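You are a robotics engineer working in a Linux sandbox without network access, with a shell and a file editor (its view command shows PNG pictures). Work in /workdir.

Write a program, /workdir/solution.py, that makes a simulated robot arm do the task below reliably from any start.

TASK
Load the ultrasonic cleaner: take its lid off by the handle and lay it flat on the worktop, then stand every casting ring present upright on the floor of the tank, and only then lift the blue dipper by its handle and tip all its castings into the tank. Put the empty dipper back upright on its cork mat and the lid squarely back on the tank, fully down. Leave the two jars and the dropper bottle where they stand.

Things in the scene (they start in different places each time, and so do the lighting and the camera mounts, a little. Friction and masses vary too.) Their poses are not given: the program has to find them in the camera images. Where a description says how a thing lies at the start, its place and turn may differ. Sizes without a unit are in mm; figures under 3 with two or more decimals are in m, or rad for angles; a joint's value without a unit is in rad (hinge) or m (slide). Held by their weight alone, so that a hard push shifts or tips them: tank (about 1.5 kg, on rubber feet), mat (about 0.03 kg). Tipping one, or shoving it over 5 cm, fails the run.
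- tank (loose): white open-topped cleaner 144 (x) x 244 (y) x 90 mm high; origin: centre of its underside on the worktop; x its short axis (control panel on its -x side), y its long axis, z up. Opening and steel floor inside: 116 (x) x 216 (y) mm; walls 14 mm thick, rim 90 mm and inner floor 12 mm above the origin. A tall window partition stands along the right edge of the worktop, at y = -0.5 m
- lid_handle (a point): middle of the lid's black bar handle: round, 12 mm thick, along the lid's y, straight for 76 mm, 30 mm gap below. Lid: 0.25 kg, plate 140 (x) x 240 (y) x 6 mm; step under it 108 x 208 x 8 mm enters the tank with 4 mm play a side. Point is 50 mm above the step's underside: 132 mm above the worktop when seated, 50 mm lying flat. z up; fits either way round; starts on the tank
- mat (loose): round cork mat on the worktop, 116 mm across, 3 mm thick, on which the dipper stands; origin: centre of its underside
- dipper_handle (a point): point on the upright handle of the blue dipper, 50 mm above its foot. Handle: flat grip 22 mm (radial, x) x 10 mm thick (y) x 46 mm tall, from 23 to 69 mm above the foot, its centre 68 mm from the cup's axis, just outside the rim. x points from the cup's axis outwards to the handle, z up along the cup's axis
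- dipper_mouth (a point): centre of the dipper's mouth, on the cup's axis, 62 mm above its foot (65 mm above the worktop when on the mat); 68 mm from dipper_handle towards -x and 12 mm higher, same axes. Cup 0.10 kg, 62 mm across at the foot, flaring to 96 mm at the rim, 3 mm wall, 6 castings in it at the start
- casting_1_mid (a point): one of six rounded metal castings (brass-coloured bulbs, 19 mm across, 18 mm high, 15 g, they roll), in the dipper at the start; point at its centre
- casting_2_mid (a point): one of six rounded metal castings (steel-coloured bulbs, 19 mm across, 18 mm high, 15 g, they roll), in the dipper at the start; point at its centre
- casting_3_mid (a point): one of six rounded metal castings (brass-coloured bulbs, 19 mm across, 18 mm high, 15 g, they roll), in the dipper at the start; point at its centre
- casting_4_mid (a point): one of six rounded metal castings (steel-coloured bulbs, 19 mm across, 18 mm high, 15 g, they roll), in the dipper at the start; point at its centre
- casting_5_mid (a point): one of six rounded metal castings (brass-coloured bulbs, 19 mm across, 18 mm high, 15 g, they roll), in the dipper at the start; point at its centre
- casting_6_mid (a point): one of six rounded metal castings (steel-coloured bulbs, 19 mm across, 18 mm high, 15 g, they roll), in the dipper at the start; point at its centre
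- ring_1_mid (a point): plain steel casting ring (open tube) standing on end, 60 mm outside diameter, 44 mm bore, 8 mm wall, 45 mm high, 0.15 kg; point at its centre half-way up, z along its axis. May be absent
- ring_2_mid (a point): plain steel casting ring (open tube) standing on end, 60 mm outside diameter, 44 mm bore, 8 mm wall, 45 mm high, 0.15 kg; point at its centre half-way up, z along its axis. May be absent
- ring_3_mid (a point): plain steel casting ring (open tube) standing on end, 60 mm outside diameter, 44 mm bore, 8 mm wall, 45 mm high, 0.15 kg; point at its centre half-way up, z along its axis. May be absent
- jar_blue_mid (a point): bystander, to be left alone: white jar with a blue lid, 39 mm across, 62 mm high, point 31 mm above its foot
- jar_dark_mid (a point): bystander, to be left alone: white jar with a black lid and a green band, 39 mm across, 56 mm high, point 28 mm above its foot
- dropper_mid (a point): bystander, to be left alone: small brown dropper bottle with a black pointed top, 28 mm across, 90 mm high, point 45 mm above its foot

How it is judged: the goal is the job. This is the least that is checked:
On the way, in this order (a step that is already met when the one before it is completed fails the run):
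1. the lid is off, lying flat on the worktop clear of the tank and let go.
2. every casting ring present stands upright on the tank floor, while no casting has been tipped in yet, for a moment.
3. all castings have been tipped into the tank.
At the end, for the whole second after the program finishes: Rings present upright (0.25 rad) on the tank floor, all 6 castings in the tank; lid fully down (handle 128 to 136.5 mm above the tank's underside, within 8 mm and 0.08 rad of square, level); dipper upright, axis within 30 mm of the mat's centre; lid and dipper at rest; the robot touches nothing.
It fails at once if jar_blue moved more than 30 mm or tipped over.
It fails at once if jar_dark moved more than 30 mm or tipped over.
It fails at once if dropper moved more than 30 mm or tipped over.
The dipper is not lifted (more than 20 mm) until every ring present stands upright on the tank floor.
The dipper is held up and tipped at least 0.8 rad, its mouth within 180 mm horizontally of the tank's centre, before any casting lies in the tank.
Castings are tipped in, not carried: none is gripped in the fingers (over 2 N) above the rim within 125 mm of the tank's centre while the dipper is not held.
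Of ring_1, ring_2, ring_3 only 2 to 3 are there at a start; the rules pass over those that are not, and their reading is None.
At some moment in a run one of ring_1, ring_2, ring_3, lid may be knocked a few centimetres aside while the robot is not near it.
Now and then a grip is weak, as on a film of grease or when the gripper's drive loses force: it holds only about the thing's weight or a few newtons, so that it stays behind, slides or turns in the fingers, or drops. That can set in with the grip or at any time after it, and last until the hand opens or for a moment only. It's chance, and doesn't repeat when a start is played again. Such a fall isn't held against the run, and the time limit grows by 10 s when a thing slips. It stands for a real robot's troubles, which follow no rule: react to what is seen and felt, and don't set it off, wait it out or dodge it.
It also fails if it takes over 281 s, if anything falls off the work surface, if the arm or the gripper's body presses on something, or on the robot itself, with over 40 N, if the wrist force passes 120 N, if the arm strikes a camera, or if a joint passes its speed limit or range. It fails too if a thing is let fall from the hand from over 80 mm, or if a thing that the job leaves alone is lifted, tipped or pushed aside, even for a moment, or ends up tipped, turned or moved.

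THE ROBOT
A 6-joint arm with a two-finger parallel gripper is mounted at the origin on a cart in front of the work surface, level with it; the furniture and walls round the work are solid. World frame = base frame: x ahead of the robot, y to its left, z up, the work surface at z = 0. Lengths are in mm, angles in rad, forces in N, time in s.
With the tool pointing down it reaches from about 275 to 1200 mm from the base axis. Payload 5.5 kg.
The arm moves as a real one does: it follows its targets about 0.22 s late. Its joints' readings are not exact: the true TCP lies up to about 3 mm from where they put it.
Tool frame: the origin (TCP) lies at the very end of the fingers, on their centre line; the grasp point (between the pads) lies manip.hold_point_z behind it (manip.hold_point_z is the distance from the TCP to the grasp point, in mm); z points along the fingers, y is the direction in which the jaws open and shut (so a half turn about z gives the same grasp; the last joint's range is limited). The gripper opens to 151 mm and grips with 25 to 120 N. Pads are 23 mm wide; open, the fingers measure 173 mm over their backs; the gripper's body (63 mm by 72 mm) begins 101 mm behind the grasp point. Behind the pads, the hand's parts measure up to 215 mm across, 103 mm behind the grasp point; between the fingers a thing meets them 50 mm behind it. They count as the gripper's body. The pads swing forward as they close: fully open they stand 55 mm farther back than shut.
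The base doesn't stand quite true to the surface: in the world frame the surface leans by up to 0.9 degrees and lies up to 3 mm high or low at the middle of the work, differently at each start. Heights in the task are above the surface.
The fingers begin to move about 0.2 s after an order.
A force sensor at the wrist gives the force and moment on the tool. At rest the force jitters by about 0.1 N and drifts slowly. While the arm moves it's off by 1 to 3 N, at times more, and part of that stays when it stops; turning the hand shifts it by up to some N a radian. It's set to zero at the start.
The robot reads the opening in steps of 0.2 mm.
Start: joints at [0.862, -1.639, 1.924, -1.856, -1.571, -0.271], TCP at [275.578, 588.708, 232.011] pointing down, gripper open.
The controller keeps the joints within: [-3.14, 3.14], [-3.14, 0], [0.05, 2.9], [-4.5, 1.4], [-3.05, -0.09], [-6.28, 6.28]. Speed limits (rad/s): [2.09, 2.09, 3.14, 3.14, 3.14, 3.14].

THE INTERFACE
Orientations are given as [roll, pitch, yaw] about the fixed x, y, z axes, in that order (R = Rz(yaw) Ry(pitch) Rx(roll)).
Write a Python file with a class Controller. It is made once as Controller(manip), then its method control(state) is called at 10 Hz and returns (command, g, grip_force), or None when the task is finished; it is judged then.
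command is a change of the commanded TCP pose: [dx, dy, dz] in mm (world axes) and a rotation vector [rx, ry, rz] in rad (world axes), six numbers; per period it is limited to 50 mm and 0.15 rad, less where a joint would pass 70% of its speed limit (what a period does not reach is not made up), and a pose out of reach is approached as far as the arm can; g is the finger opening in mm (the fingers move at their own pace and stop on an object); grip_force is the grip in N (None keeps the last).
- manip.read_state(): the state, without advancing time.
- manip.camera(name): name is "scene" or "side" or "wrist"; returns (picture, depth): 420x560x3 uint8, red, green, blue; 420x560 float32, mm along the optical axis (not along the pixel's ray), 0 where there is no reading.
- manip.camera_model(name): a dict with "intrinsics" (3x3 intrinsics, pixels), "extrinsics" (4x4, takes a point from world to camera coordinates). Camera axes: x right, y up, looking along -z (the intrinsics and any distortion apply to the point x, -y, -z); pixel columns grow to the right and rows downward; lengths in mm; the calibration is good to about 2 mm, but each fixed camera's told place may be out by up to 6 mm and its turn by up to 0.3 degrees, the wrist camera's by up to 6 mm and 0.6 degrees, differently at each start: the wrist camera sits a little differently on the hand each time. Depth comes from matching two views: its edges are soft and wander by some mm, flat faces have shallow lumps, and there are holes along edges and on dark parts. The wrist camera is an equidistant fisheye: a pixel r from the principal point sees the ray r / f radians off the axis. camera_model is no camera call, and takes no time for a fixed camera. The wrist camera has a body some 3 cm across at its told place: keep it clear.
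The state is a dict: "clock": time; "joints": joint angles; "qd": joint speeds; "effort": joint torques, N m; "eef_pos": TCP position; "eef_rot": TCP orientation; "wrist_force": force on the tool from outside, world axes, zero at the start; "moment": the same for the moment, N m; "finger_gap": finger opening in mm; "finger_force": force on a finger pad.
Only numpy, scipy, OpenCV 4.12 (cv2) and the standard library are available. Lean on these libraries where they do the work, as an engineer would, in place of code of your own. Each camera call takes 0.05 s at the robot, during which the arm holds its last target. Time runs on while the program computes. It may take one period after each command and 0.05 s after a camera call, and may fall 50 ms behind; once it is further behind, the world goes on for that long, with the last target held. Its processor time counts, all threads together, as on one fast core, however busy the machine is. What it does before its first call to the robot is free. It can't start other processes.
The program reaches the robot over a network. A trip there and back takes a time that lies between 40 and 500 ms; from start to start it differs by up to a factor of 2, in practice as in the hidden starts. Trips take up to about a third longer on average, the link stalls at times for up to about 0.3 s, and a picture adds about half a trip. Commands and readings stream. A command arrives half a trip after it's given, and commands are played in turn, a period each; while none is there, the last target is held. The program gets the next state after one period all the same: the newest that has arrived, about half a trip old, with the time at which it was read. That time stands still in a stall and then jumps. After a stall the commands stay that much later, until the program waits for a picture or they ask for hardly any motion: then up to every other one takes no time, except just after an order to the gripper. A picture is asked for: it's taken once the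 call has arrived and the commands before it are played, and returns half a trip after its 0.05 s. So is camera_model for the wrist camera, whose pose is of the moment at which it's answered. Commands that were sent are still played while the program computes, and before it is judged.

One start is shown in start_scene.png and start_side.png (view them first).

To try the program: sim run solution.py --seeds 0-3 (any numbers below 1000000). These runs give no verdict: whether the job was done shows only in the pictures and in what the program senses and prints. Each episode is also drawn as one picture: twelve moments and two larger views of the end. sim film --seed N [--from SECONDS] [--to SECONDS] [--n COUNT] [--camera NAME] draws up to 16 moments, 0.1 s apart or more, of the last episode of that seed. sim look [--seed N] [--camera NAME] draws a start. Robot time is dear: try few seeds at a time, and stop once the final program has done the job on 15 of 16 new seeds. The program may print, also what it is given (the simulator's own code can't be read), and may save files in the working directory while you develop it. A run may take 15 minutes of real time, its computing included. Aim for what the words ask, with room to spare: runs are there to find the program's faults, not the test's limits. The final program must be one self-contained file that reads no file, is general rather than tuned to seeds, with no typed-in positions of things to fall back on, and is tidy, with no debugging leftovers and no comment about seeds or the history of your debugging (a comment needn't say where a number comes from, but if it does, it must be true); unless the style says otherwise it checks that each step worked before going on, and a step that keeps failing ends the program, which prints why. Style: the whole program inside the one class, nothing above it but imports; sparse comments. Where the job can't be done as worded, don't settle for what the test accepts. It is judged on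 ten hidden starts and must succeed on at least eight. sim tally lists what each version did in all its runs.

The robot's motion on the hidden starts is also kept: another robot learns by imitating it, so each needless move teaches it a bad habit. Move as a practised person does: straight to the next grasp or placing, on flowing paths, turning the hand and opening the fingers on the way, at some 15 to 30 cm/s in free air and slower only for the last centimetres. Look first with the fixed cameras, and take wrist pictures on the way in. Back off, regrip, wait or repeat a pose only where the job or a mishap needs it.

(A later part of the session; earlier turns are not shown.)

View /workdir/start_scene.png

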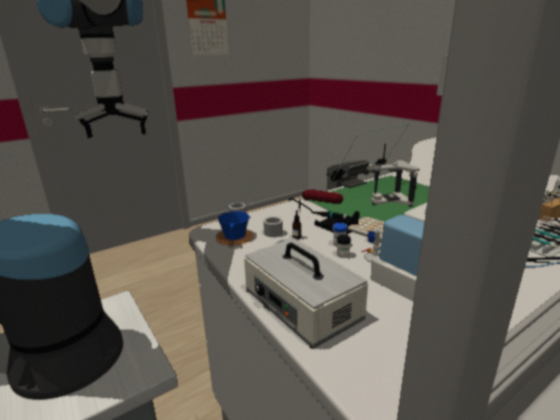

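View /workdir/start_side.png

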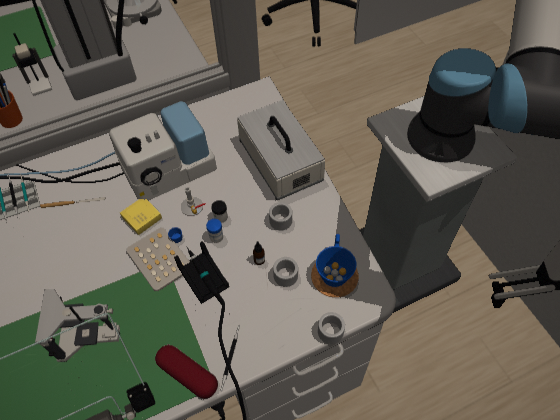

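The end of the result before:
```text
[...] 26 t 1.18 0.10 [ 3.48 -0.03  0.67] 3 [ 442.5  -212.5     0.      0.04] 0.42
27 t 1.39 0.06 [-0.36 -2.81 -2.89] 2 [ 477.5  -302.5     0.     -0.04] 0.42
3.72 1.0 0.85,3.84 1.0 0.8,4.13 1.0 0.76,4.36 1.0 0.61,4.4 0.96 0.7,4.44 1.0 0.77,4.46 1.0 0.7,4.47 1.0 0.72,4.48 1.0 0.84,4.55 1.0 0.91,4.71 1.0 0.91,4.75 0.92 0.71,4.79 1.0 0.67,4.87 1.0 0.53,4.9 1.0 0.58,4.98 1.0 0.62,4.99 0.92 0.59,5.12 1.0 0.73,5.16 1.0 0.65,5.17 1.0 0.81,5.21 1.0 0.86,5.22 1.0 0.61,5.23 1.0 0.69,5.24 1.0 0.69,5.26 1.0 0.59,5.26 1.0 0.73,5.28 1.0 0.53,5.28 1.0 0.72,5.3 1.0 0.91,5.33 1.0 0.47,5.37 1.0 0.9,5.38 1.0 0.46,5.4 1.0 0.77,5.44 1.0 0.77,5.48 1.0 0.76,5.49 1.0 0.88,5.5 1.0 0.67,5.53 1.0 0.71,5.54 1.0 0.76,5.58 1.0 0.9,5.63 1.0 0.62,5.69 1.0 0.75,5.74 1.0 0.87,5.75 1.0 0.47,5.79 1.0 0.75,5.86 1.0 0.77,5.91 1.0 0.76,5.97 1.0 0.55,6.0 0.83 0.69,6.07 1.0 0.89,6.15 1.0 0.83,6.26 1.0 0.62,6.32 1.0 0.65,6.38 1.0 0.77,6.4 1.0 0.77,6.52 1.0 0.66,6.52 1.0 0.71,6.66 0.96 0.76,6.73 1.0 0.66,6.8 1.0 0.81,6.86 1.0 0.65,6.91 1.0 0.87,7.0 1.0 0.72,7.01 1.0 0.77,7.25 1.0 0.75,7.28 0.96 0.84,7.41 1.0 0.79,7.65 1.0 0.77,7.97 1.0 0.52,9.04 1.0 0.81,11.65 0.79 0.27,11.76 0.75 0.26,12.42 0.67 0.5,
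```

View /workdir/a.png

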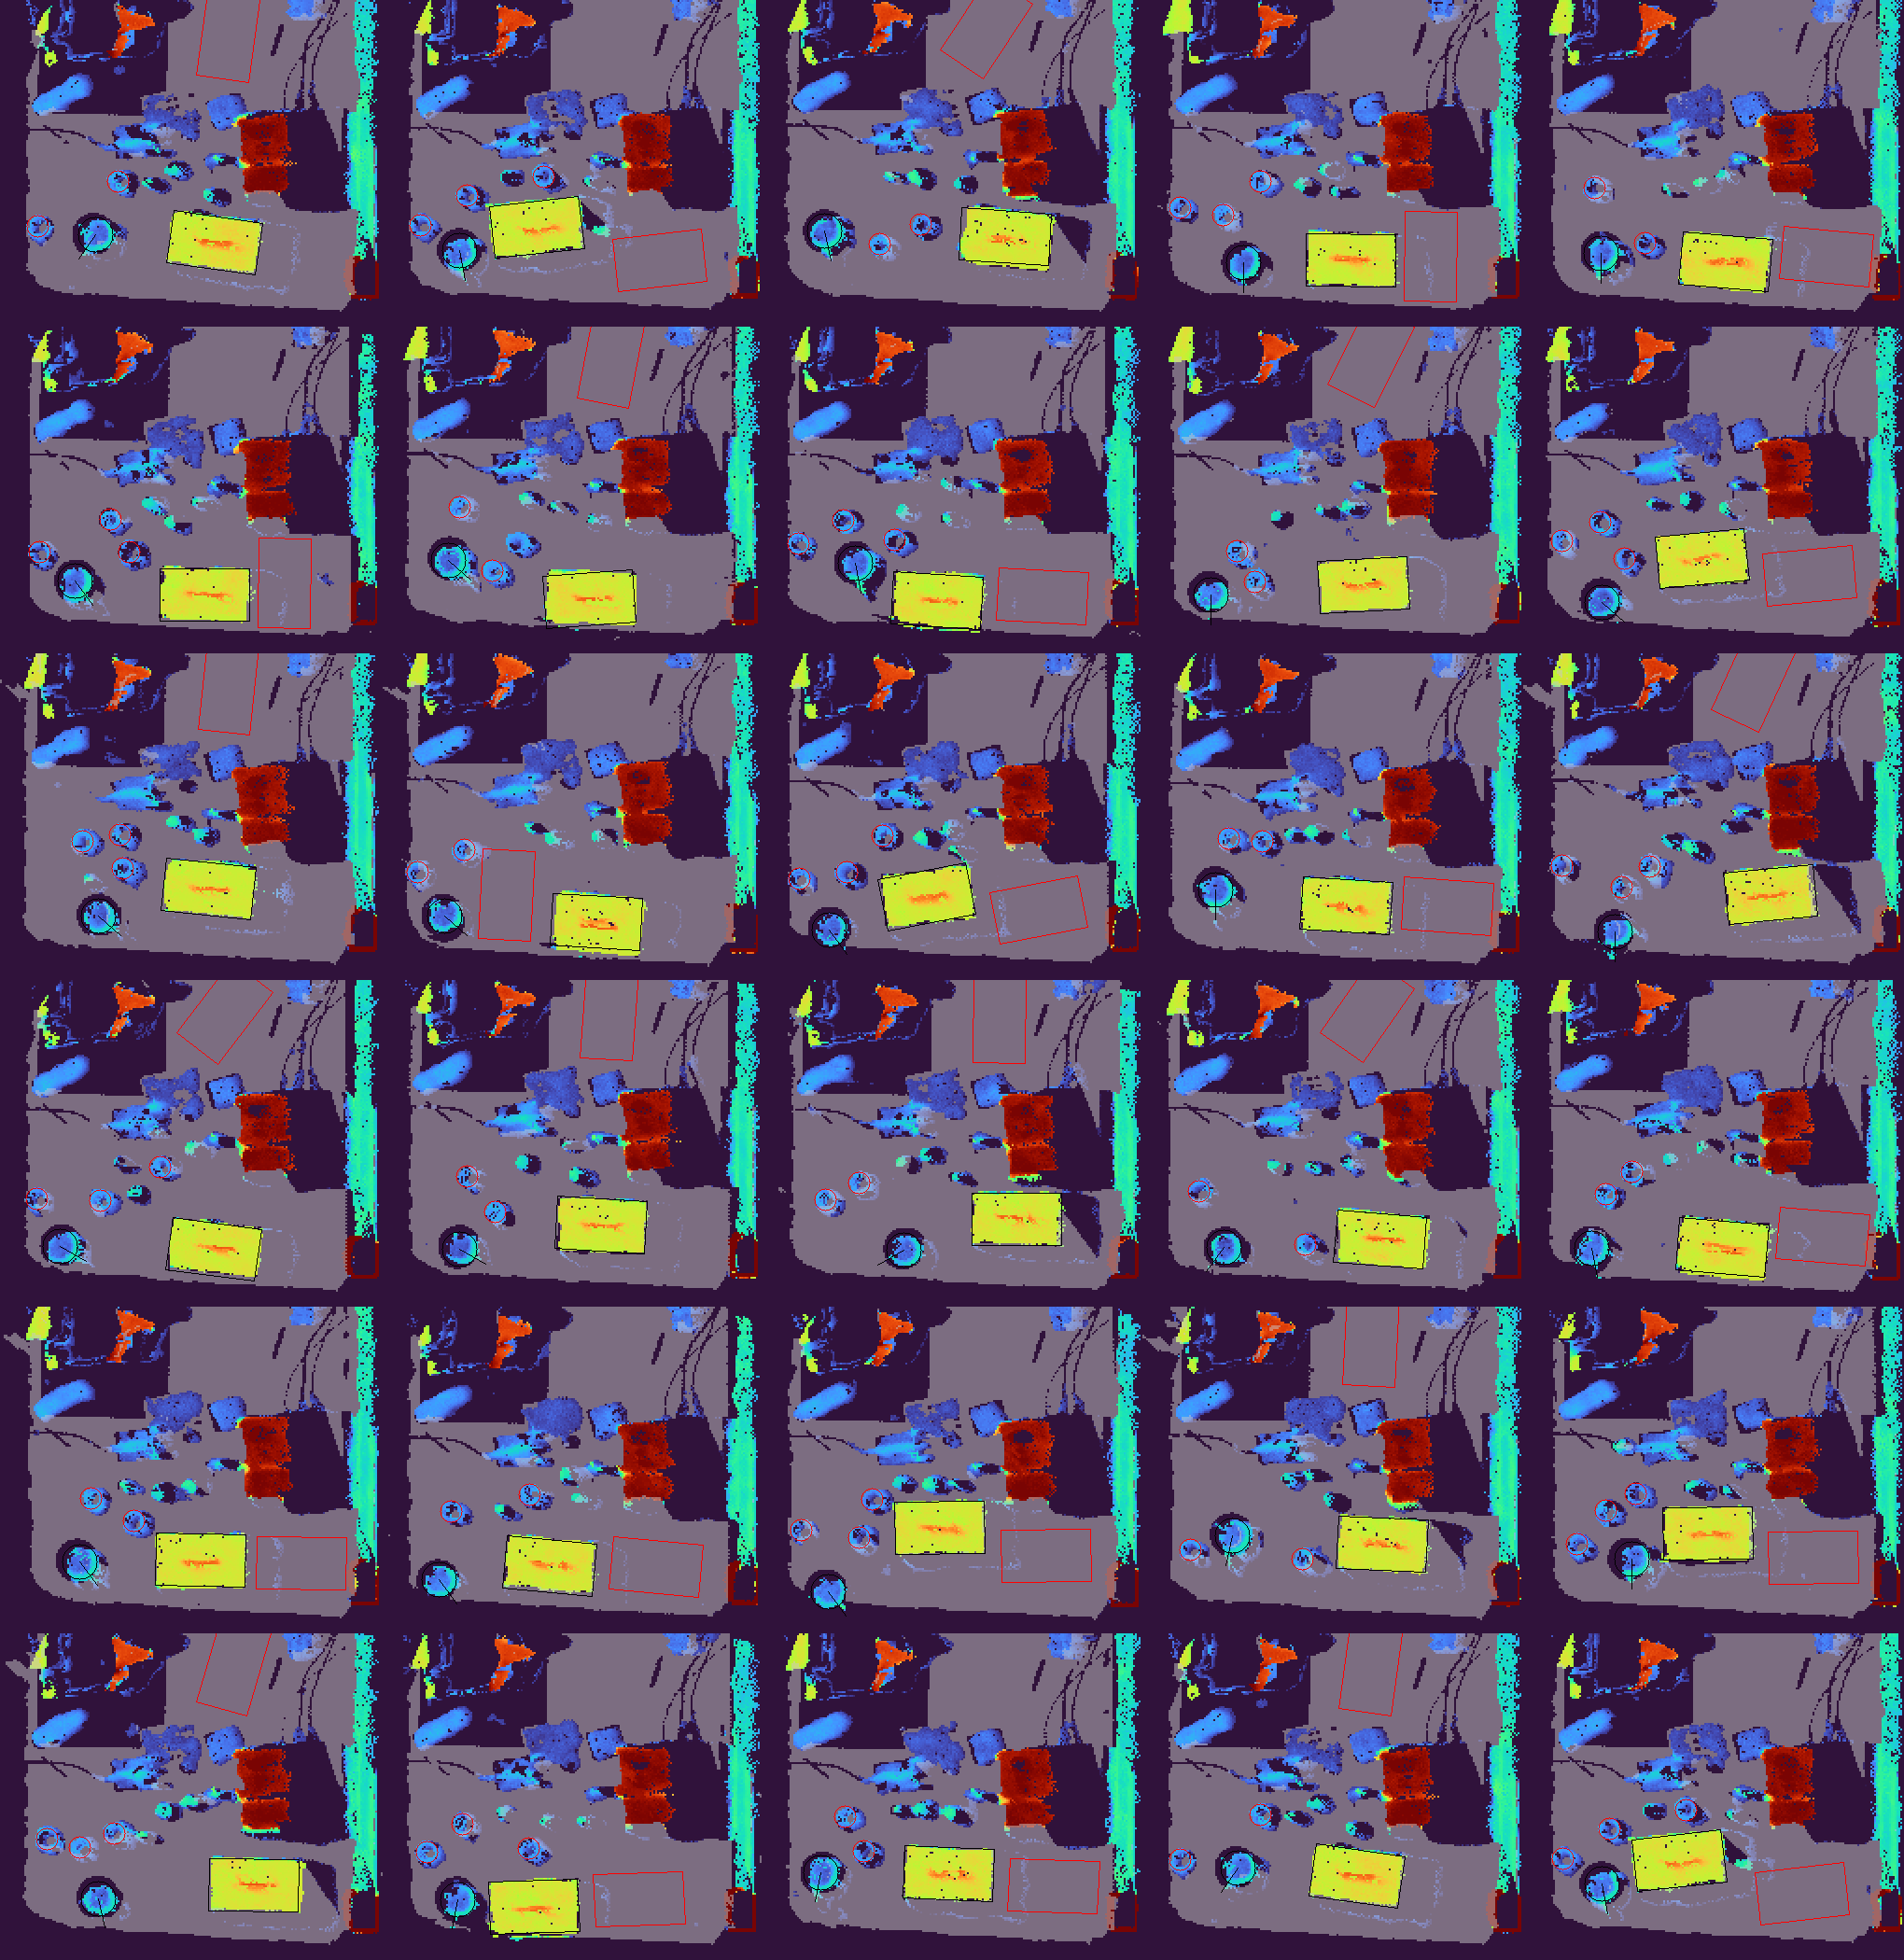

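```bash
cd /workdir; python3 - <<'E'
s=open('solution.py').read()
s=s.replace("steel > 0.85","steel > 0.7")
s=s.replace("""        bare = ~ndimage.binary_opening(~self.bare, np.ones((2, 2)))
        bare &= ~self.footprint(self.tank, 80, 130)
""","""        bare = ~ndimage.binary_opening(~self.bare, np.ones((2, 2)))
        # The plate is wider than the step it rests on, so it may come right up to the worktop's edge.
        bare |= ndimage.binary_dilation(bare, iterations=4) & ndimage.binary_dilation(self.void, iterations=3)
        bare &= ~self.footprint(self.tank, 80, 130) & (self.heights < 30)
""")
s=s.replace("""        self.bare = np.zeros(self.MAP_SHAPE, bool)
""","""        self.bare = np.zeros(self.MAP_SHAPE, bool)
        self.void = np.zeros(self.MAP_SHAPE, bool)
""")
s=s.replace("""        grey = rgb.mean(2) + 1
""","""        self.void |= height < -100
        grey = rgb.mean(2) + 1
""")
open('solution.py','w').write(s)
E
export OMP_NUM_THREADS=1 OPENBLAS_NUM_THREADS=1; python3 off1.py | awk '{print $1,$(NF-5),$(NF-4),$(NF-3),$(NF-2),$(NF-1)}'
cat > devtail.py <<'E'


import pickle as _pk, time as _tm
_Base = Controller
class _Rec:
    def __init__(s, m, c): s.m=m; s.c=c; s.hold_point_z=m.hold_point_z
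    def camera(s, n):
        a=s.m.camera(n); s.c.ev.append(('cam',n,a)); return a
    def camera_model(s, n):
        a=s.m.camera_model(n); s.c.ev.append(('mod',n,a)); return a
    def read_state(s):
        a=s.m.read_state(); s.c.ev.append(('read',None,a)); return a
class Controller(_Base):
    def __init__(s, m):
        s.ev=[]; s.f=None; s.low=0
        np.set_printoptions(suppress=True,linewidth=150,precision=2)
        super().__init__(_Rec(m,s))
    def control(s, st):
        s.ev.append(('st',None,st))
        try:
            o=super().control(st)
        finally:
            if s.f is None:
                k=[e for e in s.ev if e[0]=='mod'][0][2]['extrinsics'][0,3]
                n='/workdir/d/run_%d_%d.pkl'%(abs(k*1000),_tm.time()%100000); print('LOG',n); s.f=open(n,'wb')
            s.ev.append(('out',getattr(s,'pose',None),(s.gap,s.grip,s.sent[:3,3].copy())))
            for e in s.ev: _pk.dump(e,s.f)
            s.f.flush(); s.ev=[]
        return o
    def dbg(s,*a,draw=None):
        print('  %.1f'%s.state['clock'],*[np.round(x,2) if not isinstance(x,str) and x is not None else x for x in a]) if a[0]!='ring?' else None
E
cat > go.sh <<'E'
cd /workdir; cat solution.py devtail.py > dev.py; sim run dev.py --seeds $1 > last.log 2>&1; cat last.log >> all.log; cat last.log
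E
time sh go.sh 1
```

```text
0 [ 452.5 -307.5 0. -1.71]
1 [ 437.5 -272.5 0. 0.11]
2 2 [1082.5 -122.5 0. 0.98]
3 [ 457.5 -302.5 0. -1.57]
4 [ 457.5 -287.5 0. -1.66]
5 [ 467.5 -287.5 0. -1.57]
6 [ 462.5 -322.5 0. 1.38]
7 [ 432.5 -277.5 0. -0.06]
8 2 [1077.5 -132.5 0. 1.1]
9 [ 467.5 -287.5 0. -0.17]
10 [ 452.5 -347.5 0. -1.67]
11 2 [482.5 137.5 0. -1.63]
12 [ 467.5 -262.5 0. 0.2]
13 2 [1067.5 -132.5 0. 0.98]
14 3 [1082.5 -137.5 0. 1.14]
15 3 [1067.5 -122.5 0. 0.92]
16 [ 457.5 -327.5 0. -1.63]
17 2 [1052.5 -157.5 0. -1.57]
18 2 [1072.5 -122.5 0. 0.97]
19 [ 452.5 -322.5 0. -1.66]
20 [ 457.5 -282.5 0. -1.59]
21 [ 457.5 -257.5 0. -0.09]
22 [ 487.5 -282.5 0. 0.02]
23 2 [1062.5 -132.5 0. -1.62]
24 [ 482.5 -297.5 0. 0.01]
25 3 [1067.5 -147.5 0. 1.29]
26 [ 442.5 -212.5 0. 0.04]
27 [ 482.5 -297.5 0. -0.04]
seed 1: ran (17.77 s, 1.06 s of it while the program computed)
  peaks (forces smoothed over 0.04 s; joint_speed as a share of its limit): {'wrist_N': 12.37, 'joint_speed': 0.35}
  printed:
      0.0 tank 9.14 [545.05  59.04   0.     0.11]
      0.0 dipper 7.5 [481.45 271.45   3.     3.35]
    LOG /workdir/d/run_414119_19604.pkl
      4.3 lid 6.48 [549.05  61.04  82.     0.07]
      4.3   refine [0.45 3.56 2.86] 0.56 1.94
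      12.2 ring 7.01 6.67 [689.25  55.24   0.     0.  ]
      12.2   refine [ 0.17 -0.17 -0.  ] 0.92 1.38
      16.4 tank 42.88 [547.5   82.61   0.     0.15]
    Stopped at 16.2 s: the open tank is not to be seen
seed 1 drawn, picture: /workdir/pics/film_30_1.png
1 run

real	0m39.604s
user	0m0.036s
sys	0m0.016s
```

```bash
cd /workdir; cat > rep.py <<'E'
import pickle,sys,glob,os,numpy as np,cv2
def events(f):
    o=[];h=open(f,'rb')
    while True:
        try:o.append(pickle.load(h))
        except Exception:return o
def latest(): return max(glob.glob('/workdir/d/run_*'),key=os.path.getmtime)
if __name__=='__main__':
    E=events(sys.argv[1] if len(sys.argv)>1 and sys.argv[1]!='-' else latest())
    ims=[];t=0
    for e in E:
        if e[0] in('st','read'):t=e[2]['clock']
        if e[0]=='cam' and t>0.9 and e[1]=='wrist':
            I=e[2][0][...,::-1].copy();cv2.putText(I,'%.1f'%t,(5,20),0,.6,(0,0,255),2);ims.append(I)
    while len(ims)%4: ims.append(0*ims[0])
    cv2.imwrite('/workdir/a.png',np.vstack([np.hstack(ims[i:i+4]) for i in range(0,len(ims),4)]))
E
cat > trace.py <<'E'
from rep import *
np.set_printoptions(suppress=True,linewidth=200,precision=1)
E=events(sys.argv[1] if sys.argv[1]!='-' else latest());a,b=map(float,sys.argv[2:4])
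for e in E:
    if e[0]=='st':s=e[2]
    if e[0]=='cam' and a<=s['clock']<=b:print('  cam',e[1])
    if e[0]=='out' and a<=s['clock']<=b: print('%.2f'%s['clock'],s['eef_pos'],e[2][2],'%.2f %.2f'%tuple(e[1][3:]),'g %.0f %.1f f %.1f'%(e[2][0],s['finger_gap'],s['finger_force']),s['wrist_force'],(s['moment']*1000).round())
E
python3 rep.py; python3 trace.py - 3 17
```

View /workdir/a.png

```text
3.08 [444.3 262.7 211.7] [488.3 174.4 206.2] 1.56 0.00 g 56 83.3 f 0.0 [-0.1  0.2 -1.2] [ 19. -67.  -1.]
3.17 [455.1 241.7 210.4] [500.1 151.5 204.8] 1.58 0.00 g 56 68.5 f 0.0 [ 0.4 -0.2 -0.4] [ 10. -57.   9.]
3.27 [466.9 218.7 208.9] [511.9 128.5 203.3] 1.61 0.00 g 56 56.3 f 0.0 [ 0.8  0.7 -0.8] [ 16. -39.  11.]
3.38 [479.7 193.9 207.4] [523.7 105.5 201.9] 1.63 0.00 g 56 56.1 f 0.0 [ 0.  -0.8 -0.4] [ 19. -34.  -6.]
3.48 [490.5 172.8 206.1] [534.1  85.1 200.6] 1.65 0.00 g 56 56.1 f 0.0 [ 0.4  0.5 -0.1] [ 19. -49.  -6.]
3.58 [502.9 148.5 204.6] [541.6  70.6 199.7] 1.67 0.00 g 56 56.1 f 0.0 [-0.3 -0.1 -1.2] [ 15. -50. -15.]
3.67 [513.3 128.3 203.4] [546.1  61.9 199.2] 1.68 0.00 g 56 56.1 f 0.0 [-0.2  0.3 -1. ] [-12. -65.  11.]
3.77 [524.  107.2 202. ] [547.6  59.  199. ] 1.68 0.00 g 56 56.1 f 0.0 [ 0.8  0.2 -0.1] [-90. -99.  -3.]
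3.88 [533.   89.  200.9] [547.6  59.  199. ] 1.68 0.00 g 56 56.1 f 0.0 [ 0.2 -0.2 -0.9] [-128. -127.   -1.]
3.96 [538.8  77.3 200.2] [547.6  59.  199. ] 1.68 0.00 g 56 56.1 f 0.0 [ 0.1 -0.6 -1.2] [-164. -146.   -2.]
4.08 [544.1  66.3 199.5] [547.6  59.  199. ] 1.68 0.00 g 56 56.1 f 0.0 [ 0.5 -0.4 -0.1] [-132. -121.   -1.]
  cam wrist
4.17 [546.   62.4 199.2] [548.   59.5 196.1] 1.68 0.00 g 56 56.1 f 0.0 [ 0.4 -0.1  0.1] [-61. -92.   4.]
4.72 [547.6  59.  199. ] [549.1  61.  187.6] 1.67 0.00 g 56 56.1 f 0.0 [ 0.1  0.3 -0.1] [  4. -48.  10.]
4.83 [547.7  59.1 198.8] [550.2  62.7 173. ] 1.67 0.00 g 56 56.1 f 0.0 [0.1 0.4 0.1] [  4. -50.   9.]
4.92 [548.   59.4 197. ] [551.   64.  153.7] 1.67 0.00 g 56 56.1 f 0.0 [-0.   0.2  0.4] [ -4. -35.  -9.]
5.03 [548.9  60.3 191.2] [551.2  64.5 138.4] 1.67 0.00 g 56 56.1 f 0.0 [-0.1 -0.1  1.3] [  5. -43. -11.]
5.12 [549.8  61.4 181.8] [551.1  64.6 129. ] 1.67 0.00 g 56 56.1 f 0.0 [ 0.5 -0.1  1.2] [  9. -40.  -3.]
5.23 [550.7  62.7 166.4] [551.1  64.6 123.8] 1.67 0.00 g 56 56.1 f 0.0 [ 0.6  1.2 -0.2] [ 31. -64.  -7.]
5.33 [551.   63.5 152.8] [551.   64.6 118.8] 1.67 0.00 g 56 56.1 f 0.0 [-0.5  0.1 -0.1] [ 35. -53. -10.]
5.43 [551.1  64.1 139.6] [551.   64.6 115.9] 1.67 0.00 g 56 56.1 f 0.0 [ 0.4  0.2 -1.2] [  9. -44.   1.]
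5.53 [551.1  64.4 130.8] [551.   64.6 115.9] 1.67 0.00 g 0 56.1 f 0.0 [ 0.5  0.3 -0.1] [ 32. -45. -17.]
5.63 [551.   64.5 124.3] [551.   64.6 115.9] 1.67 0.00 g 0 56.1 f 0.0 [ 0.4  0.7 -0.2] [ 16. -38. -10.]
5.72 [551.   64.5 120.2] [551.   64.6 115.9] 1.67 0.00 g 0 56.1 f 0.0 [ 0.1  0.4 -0.5] [ 25. -48.  -3.]
5.83 [550.9  64.6 117.6] [551.   64.6 115.9] 1.67 0.00 g 0 53.4 f 0.0 [ 0.3  0.2 -0.3] [ 10. -59.  -6.]
5.92 [550.9  64.6 116.7] [551.   64.6 115.9] 1.67 0.00 g 0 39.0 f 0.0 [-0.   0.5 -0.3] [ 35. -45.   2.]
6.03 [551.   64.6 116.2] [551.   64.6 115.9] 1.67 0.00 g 0 23.0 f 0.0 [ 0.   0.3 -0.1] [ -2. -64. -17.]
6.12 [551.3  64.5 116.4] [551.   64.6 115.9] 1.67 0.00 g 0 8.8 f 40.2 [1.2 0.3 5.2] [ -17. -210.   25.]
6.22 [551.4  64.5 116.4] [551.   64.6 119.1] 1.67 0.00 g 0 8.8 f 40.8 [-1.5  0.7  7.4] [137. 625.  21.]
6.33 [551.4  64.5 116.4] [551.   64.3 125.2] 1.67 0.00 g 0 8.8 f 40.8 [-1.8  0.7  7.7] [141. 737.  28.]
6.43 [551.3  64.5 116.6] [550.3  61.3 136.4] 1.67 0.00 g 0 8.8 f 39.9 [ 0.8  0.4 -0.2] [ -15. -209.    8.]
6.53 [550.8  64.6 117.5] [548.2  53.1 146.4] 1.68 0.00 g 0 8.8 f 40.0 [ 0.3  0.1 -2.7] [ 26. -24.  -2.]
6.62 [550.6  64.3 121.3] [544.4  39.1 152.3] 1.69 0.00 g 0 8.8 f 40.0 [ 0.4  0.6 -3.1] [ 65. -43.  -6.]
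6.72 [550.3  62.6 128.3] [538.7  18.7 153.3] 1.71 0.00 g 0 8.8 f 40.0 [ 0.2  0.3 -2.3] [130. -87.  -2.]
6.83 [549.3  57.7 136.9] [531.8  -6.1 152.3] 1.73 0.00 g 0 8.8 f 40.0 [ 0.2  1.4 -2.8] [ 204. -121.    2.]
6.92 [547.   48.2 144.4] [524.8 -31.1 151.3] 1.75 0.00 g 0 8.8 f 40.0 [-0.4  1.8 -1.6] [ 242. -122.   -2.]
7.02 [543.5  34.9 148.8] [517.8 -56.  150.4] 1.77 0.00 g 0 8.8 f 40.0 [ 0.3  1.3 -1.8] [ 226. -110.  -12.]
7.12 [537.9  13.8 151. ] [510.8 -81.  149.4] 1.79 0.00 g 0 8.8 f 40.0 [-0.2  2.1 -1.1] [119. -86. -10.]
7.22 [532.3  -6.8 151.3] [ 503.9 -106.   148.4] 1.81 0.00 g 0 8.8 f 40.0 [ 0.4  0.9 -2.8] [ 73. -44.  -7.]
7.33 [525.2 -32.6 150.8] [ 496.9 -130.9  147.4] 1.83 0.00 g 0 8.8 f 40.0 [-0.4 -0.4 -1.9] [ 23. -59. -11.]
7.42 [519.1 -55.1 150.1] [ 489.9 -155.9  146.4] 1.85 0.00 g 0 8.8 f 40.0 [ 0.3  0.2 -2.3] [ 12. -60.   4.]
7.53 [511.6 -81.9 149.1] [ 482.9 -180.9  145.4] 1.87 0.00 g 0 8.8 f 40.0 [-0.4 -0.1 -2.5] [ 25. -70.  -3.]
7.62 [ 505.3 -104.6  148.2] [ 476.2 -204.9  144.4] 1.89 0.00 g 0 8.8 f 40.0 [-0.4  0.  -2.8] [ 12. -46.  11.]
7.73 [ 497.2 -133.7  147.1] [ 471.1 -223.1  141. ] 1.91 0.00 g 0 8.8 f 40.0 [-0.4 -0.3 -1. ] [ 19. -62.   4.]
7.83 [ 490.3 -158.5  146.1] [ 467.4 -236.   132.8] 1.92 0.00 g 0 8.8 f 40.0 [-0.8  1.1 -1. ] [ -4. -37.  -9.]
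7.92 [ 484.6 -178.6  145.2] [ 465.  -244.1  119.8] 1.93 0.00 g 0 8.8 f 40.0 [-0.8 -0.7 -1.2] [-94. -29.  -6.]
8.03 [ 478.  -202.   142.7] [ 463.8 -247.4  101.5] 1.93 0.00 g 0 8.8 f 40.0 [-0.4  0.8 -1.1] [-172.  -13.    8.]
8.12 [ 473.  -219.3  137.7] [ 463.5 -247.5   78.6] 1.93 0.00 g 0 8.8 f 40.0 [ 0.5 -0.5 -1.3] [-168.   -8.  -15.]
8.23 [ 468.9 -232.9  127.8] [ 463.3 -247.5   60.8] 1.93 0.00 g 0 8.8 f 40.0 [-0.4 -0.1 -1.6] [-174.   -8.  -11.]
8.32 [ 466.8 -239.8  116.4] [ 463.1 -247.5   49.7] 1.93 0.00 g 0 8.8 f 40.0 [-0.6 -0.6 -0.9] [-172.  -24.   -3.]
8.43 [ 465.2 -244.6   97.3] [ 463.1 -247.5   43.9] 1.93 0.00 g 0 8.8 f 40.0 [ 0.3 -0.1 -1.7] [-92. -39.   8.]
8.53 [ 464.3 -246.4   79.2] [ 463.  -247.5   38.6] 1.93 0.00 g 0 8.8 f 40.0 [-0.2  0.2 -3.1] [-42. -49.  -2.]
8.63 [ 463.5 -247.    63.1] [ 463.  -247.5   35.4] 1.93 0.00 g 0 8.8 f 40.0 [ 0.   0.6 -3. ] [ -4. -47. -10.]
8.72 [ 463.3 -247.3   53.4] [ 463.  -247.5   35.4] 1.93 0.00 g 0 8.8 f 40.0 [ 0.2  0.3 -2.9] [ -9. -47.   3.]
8.82 [ 463.  -247.3   45.6] [ 463.  -247.5   35.4] 1.93 0.00 g 44 8.8 f 40.0 [ 0.3 -0.1 -2.7] [ 10. -49.   5.]
8.93 [ 462.9 -247.3   40. ] [ 463.  -247.5   35.4] 1.93 0.00 g 44 8.8 f 40.0 [-0.2  0.5 -3.1] [  4. -56.  -9.]
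9.03 [ 462.8 -247.3   37.5] [ 463.  -247.5   35.4] 1.93 0.00 g 44 8.8 f 40.0 [ 0.2  0.1 -2.6] [  7. -66. -13.]
9.12 [ 462.8 -247.3   36.2] [ 463.  -247.5   35.4] 1.93 0.00 g 44 10.4 f 20.0 [-0.   0.4 -1.9] [ 10. -41. -12.]
9.22 [ 462.9 -247.5   35.8] [ 463.  -247.5   38.8] 1.93 0.00 g 44 25.7 f 0.0 [0.4 0.4 0.2] [ 14. -57. -10.]
9.32 [ 463.  -247.5   35.6] [ 463.1 -247.5   48.9] 1.93 0.00 g 44 40.5 f 0.0 [0.2 0.5 0.1] [ 26. -57.  -7.]
9.43 [ 462.9 -247.5   35.7] [ 463.3 -247.5   65.7] 1.93 0.00 g 44 44.0 f 0.0 [ 0.1  0.5 -0.3] [ 27. -45.   6.]
9.53 [ 462.9 -247.4   37.5] [ 463.7 -247.5   88.1] 1.93 0.00 g 44 44.0 f 0.0 [-0.   0.5 -0.9] [ 16. -54.   0.]
9.62 [ 462.9 -247.4   43.1] [ 465.8 -245.1  106.1] 1.94 0.00 g 44 44.0 f 0.0 [ 0.1  0.  -0.7] [ 28. -53.  -5.]
9.72 [ 463.1 -247.4   54.1] [ 470.6 -239.5  118.6] 1.96 0.00 g 44 44.0 f 0.0 [ 0.5 -0.1 -1.4] [ 27. -58.  -9.]
9.82 [ 463.7 -247.5   70.2] [ 477.9 -230.6  126.1] 1.99 0.00 g 44 44.0 f 0.0 [0.7 0.4 0.3] [-16. -42. -15.]
9.93 [ 465.3 -246.5   87.7] [ 488.5 -217.7  128.6] 2.05 0.00 g 44 44.0 f 0.0 [-0.3 -0.1 -0. ] [-61. -10.   4.]
10.02 [ 467.9 -243.7  102. ] [ 502.2 -200.8  128.3] 2.11 0.00 g 44 44.0 f 0.0 [-0.1  0.3  0.3] [-77.   9.   2.]
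10.12 [ 473.4 -237.2  114.8] [ 516.3 -183.5  128. ] 2.18 0.00 g 44 44.0 f 0.0 [ 0.2 -0.4  1.3] [-98.  24.  -7.]
10.23 [ 481.9 -226.7  122.5] [ 530.4 -166.2  127.7] 2.25 0.00 g 44 44.0 f 0.0 [-0.1 -0.4  2. ] [-94.  40.  -3.]
10.32 [ 491.7 -214.8  125.7] [ 544.4 -148.9  127.4] 2.32 0.00 g 88 44.0 f 0.0 [ 0.8 -1.1  0.8] [-56.  16. -12.]
10.43 [ 504.1 -199.7  127.1] [ 558.5 -131.6  127.1] 2.38 0.00 g 88 44.0 f 0.0 [-0.1 -0.1  0.6] [-24. -17. -16.]
10.52 [ 516.4 -184.7  127.5] [ 572.6 -114.2  126.8] 2.45 0.00 g 88 44.0 f 0.0 [ 0.6 -1.  -0.5] [ -6. -49. -10.]
10.62 [ 531.3 -166.4  127.6] [586.7 -96.9 126.5] 2.52 0.00 g 88 45.5 f 0.0 [ 1.4  0.  -1.2] [  9. -41.  -2.]
10.73 [ 546.4 -147.9  127.5] [600.8 -79.6 126.2] 2.59 0.00 g 88 62.4 f 0.0 [-0.5  0.3 -0.3] [ 19. -40.  -4.]
10.82 [ 559.2 -132.1  127.3] [614.9 -62.3 126. ] 2.65 0.00 g 88 77.0 f 0.0 [-0.8  1.8  0.7] [ 22. -40.  -7.]
10.93 [ 574.5 -113.4  127. ] [629.  -45.  125.7] 2.72 0.00 g 88 87.9 f 0.0 [0.5 1.  1. ] [ 10. -44.  -1.]
11.03 [587.4 -97.5 126.7] [643.1 -27.7 125.4] 2.79 0.00 g 88 87.9 f 0.0 [-1.1 -0.1  0.4] [ 14. -51.  -4.]
11.12 [601.4 -80.2 126.5] [657.2 -10.4 125.1] 2.86 0.00 g 88 87.9 f 0.0 [ 0.1  0.8 -0.3] [ 16. -43. -12.]
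11.23 [616.7 -61.5 126.2] [671.3   6.9 124.8] 2.93 0.00 g 88 87.9 f 0.0 [0.1 1.5 0.4] [ 14. -55.  -7.]
11.33 [630.8 -44.2 125.9] [683.8  22.3 124.5] 2.99 0.00 g 88 87.9 f 0.0 [-0.1  2.   0.1] [ 20. -36. -11.]
11.43 [644.9 -26.9 125.6] [692.7  33.3 124.1] 3.03 0.00 g 88 87.9 f 0.0 [-0.5 -0.1 -0.8] [  8. -53. -14.]
11.53 [657.7 -11.1 125.4] [698.1  39.9 123.7] 3.05 0.00 g 88 87.9 f 0.0 [ 0.3 -0.3 -0.6] [ 31. -66.  -2.]
11.62 [670.8   5.2 125.1] [699.8  42.  123.1] 3.06 0.00 g 88 87.9 f 0.0 [0.1 0.7 0. ] [  89. -111.  -16.]
11.71 [680.3  17.  124.8] [699.8  42.  123.1] 3.06 0.00 g 88 87.9 f 0.0 [ 0.5  0.5 -0.2] [ 123. -143.   -6.]
11.82 [690.1  29.5 124.3] [699.8  42.  123.1] 3.06 0.00 g 88 87.9 f 0.0 [0.9 1.9 0.3] [ 135. -147.  -14.]
11.93 [695.5  36.4 123.6] [699.8  42.  123.1] 3.06 0.00 g 88 87.9 f 0.0 [0.8 1.1 0.4] [ 125. -119.  -11.]
  cam wrist
12.03 [697.9  39.6 123.3] [699.4  42.5 121.3] 3.05 0.00 g 88 87.9 f 0.0 [0.6 0.9 0.1] [ 77. -84.  -4.]
12.28 [699.6  41.7 123.1] [698.4  43.9 116.1] 3.01 0.00 g 88 87.9 f 0.0 [ 0.   0.8 -0. ] [ 19. -49. -19.]
12.38 [699.7  41.9 123. ] [696.8  46.2 107.4] 2.95 0.00 g 88 87.9 f 0.0 [-0.   0.6  0.2] [  7. -54. -16.]
12.49 [699.6  42.4 121.5] [694.4  49.5  95.1] 2.86 0.00 g 88 87.9 f 0.0 [-0.2  0.7  0.8] [  9. -54.  -7.]
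12.59 [699.   43.4 117.9] [692.3  52.3  79.1] 2.79 0.00 g 88 87.9 f 0.0 [0.5 1.2 0.7] [ -4. -70. -15.]
12.68 [697.9  45.  112. ] [690.9  54.1  60.7] 2.74 0.00 g 88 87.9 f 0.0 [-0.1  0.5  1.2] [  8. -61.  -1.]
12.79 [696.   47.6 101.4] [690.1  54.9  44.2] 2.72 0.00 g 88 87.9 f 0.0 [-0.2  0.2  1.1] [ 15. -56. -15.]
12.88 [694.5  49.9  89.4] [689.9  55.   33.6] 2.71 0.00 g 88 87.9 f 0.0 [0.6 0.6 0.8] [ 37. -41. -17.]
12.98 [692.8  52.1  73.8] [689.8  55.1  27.9] 2.71 0.00 g 88 87.9 f 0.0 [ 0.4 -0.1  0.7] [ 30. -32.  -1.]
13.08 [691.5  53.5  58.1] [689.7  55.1  22.7] 2.71 0.00 g 88 87.9 f 0.0 [-0.2  1.7 -0.6] [ 38. -28. -15.]
13.19 [690.6  54.4  44.1] [689.7  55.1  19.6] 2.71 0.00 g 88 87.9 f 0.0 [-0.1  1.1 -0.3] [ 40. -32. -11.]
13.29 [690.1  54.8  34.8] [689.7  55.1  19.6] 2.71 0.00 g 0 87.9 f 0.0 [ 0.4  1.2 -0.3] [ 22. -46. -11.]
13.38 [689.9  54.9  28.6] [689.7  55.1  19.6] 2.71 0.00 g 0 87.9 f 0.0 [ 0.   1.  -0.6] [ 20. -46. -11.]
13.47 [689.7  55.   24.2] [689.7  55.1  19.6] 2.71 0.00 g 0 87.9 f 0.0 [-0.2  0.5 -0.3] [ 20. -44. -24.]
13.59 [689.7  55.1  21.3] [689.7  55.1  19.6] 2.71 0.00 g 0 82.9 f 0.0 [ 0.2  0.4 -0.5] [ 22. -45. -17.]
13.68 [689.7  55.1  20.4] [689.7  55.1  19.6] 2.71 0.00 g 0 68.4 f 0.0 [ 0.4  0.6 -0.3] [ 16. -56. -16.]
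13.78 [690.3  55.   20.5] [689.7  55.1  19.6] 2.71 0.00 g 0 58.0 f 37.2 [-1.7  1.1  9.1] [385. 639.  -3.]
13.88 [690.3  55.   20.4] [689.7  55.1  22.9] 2.71 0.00 g 0 58.0 f 37.3 [-2.4  1.2 11.3] [308. 969.   2.]
13.99 [690.4  55.   20.4] [689.8  55.1  29.3] 2.71 0.00 g 0 58.0 f 37.3 [-2.5  1.2 11.9] [ 295. 1041.  -18.]
14.09 [690.3  55.   20.6] [690.   55.1  41.8] 2.71 0.00 g 0 58.0 f 36.6 [1.4 0.8 1.9] [  88. -476.  -31.]
14.19 [689.5  55.1  21.6] [690.2  55.1  61.3] 2.71 0.00 g 0 58.0 f 37.3 [ 0.5  0.5 -1.9] [ 35. -17.  -9.]
14.29 [689.4  55.1  25.8] [690.1  55.3  84.5] 2.71 0.00 g 0 58.0 f 37.3 [-0.   1.  -2.2] [ 25. -39.  -3.]
14.39 [689.5  55.1  34.3] [687.5  56.8 101.8] 2.69 0.00 g 0 57.8 f 37.3 [-0.   0.6 -2.4] [ 21. -42.  -7.]
14.48 [689.8  55.1  46.9] [681.9  59.9 114.4] 2.65 0.00 g 0 57.8 f 37.3 [-0.4  1.4 -3.4] [  9. -56.  -6.]
14.58 [690.   55.2  64.7] [673.4  64.5 122.4] 2.59 0.00 g 0 57.8 f 37.3 [-0.   1.3 -2. ] [ -11. -104.    2.]
14.68 [689.1  56.   83. ] [661.1  71.2 126.5] 2.50 0.00 g 0 57.8 f 37.3 [ 0.7  0.3 -1.3] [ -25. -130.  -13.]
14.78 [685.8  57.9  98.8] [647.   78.9 130.1] 2.40 0.00 g 0 57.8 f 37.3 [ 1.2 -0.  -1.2] [ -36. -155.  -13.]
14.89 [679.1  61.6 111.7] [632.8  86.5 133.7] 2.30 0.00 g 0 57.8 f 37.3 [ 1.3 -0.3 -0.5] [ -50. -174.  -10.]
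14.97 [672.3  65.2 118. ] [618.7  94.2 137.4] 2.20 0.00 g 0 57.8 f 37.3 [ 0.5 -0.2 -0.8] [ -46. -159.    0.]
15.09 [657.8  73.1 125.4] [604.5 101.9 141. ] 2.09 0.00 g 0 57.8 f 37.4 [ 0.4 -0.1 -0.9] [ -7. -85.  -9.]
15.19 [644.8  80.2 130. ] [590.4 109.5 144.6] 1.99 0.00 g 0 57.8 f 37.4 [-0.1  0.  -2.7] [ 10. -70.   3.]
15.28 [632.2  87.  133.6] [576.3 117.2 148.2] 1.89 0.00 g 0 57.8 f 37.4 [ 0.2  1.3 -2. ] [ 18. -44. -14.]
15.39 [617.1  95.2 137.8] [562.8 124.4 151.4] 1.80 0.00 g 0 57.8 f 37.4 [ 0.9  0.1 -1. ] [ 20. -39.  -9.]
15.48 [604.2 102.2 141.2] [552.8 129.9 150.8] 1.72 0.00 g 0 57.8 f 37.4 [ 0.2 -0.2 -1.3] [ 12. -37. -15.]
15.53 [597.2 106.1 143. ] [546.8 133.1 146.2] 1.68 0.00 g 0 57.8 f 37.4 [-0.1  0.9 -1.6] [  7. -38. -13.]
15.68 [576.6 117.2 148. ] [544.6 134.2 138.2] 1.67 0.00 g 0 57.8 f 37.4 [-0.3  1.  -2.4] [48.  9.  2.]
15.78 [565.7 123.2 149.4] [544.5 134.2 134.7] 1.67 0.00 g 0 57.8 f 37.4 [-0.1  0.8 -2.4] [73. 68. -5.]
15.88 [556.4 128.1 148.1] [544.5 134.2 134.7] 1.67 0.00 g 0 57.8 f 37.4 [-0.7  0.3 -1.1] [ 93. 105. -15.]
15.98 [549.9 131.5 143.6] [544.5 134.2 134.7] 1.67 0.00 g 0 57.8 f 37.4 [-0.3  0.3 -1.6] [ 68.  72. -11.]
16.08 [546.7 133.  139.2] [544.5 134.2 134.7] 1.67 0.00 g 0 57.8 f 37.4 [-0.3 -0.1 -2.5] [64. 24. -7.]
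  cam wrist
16.18 [545.4 133.7 136.8] [544.5 134.2 134.7] 1.67 0.00 g 0 57.8 f 37.4 [-0.3  0.7 -1.8] [40. -5. -9.]
```

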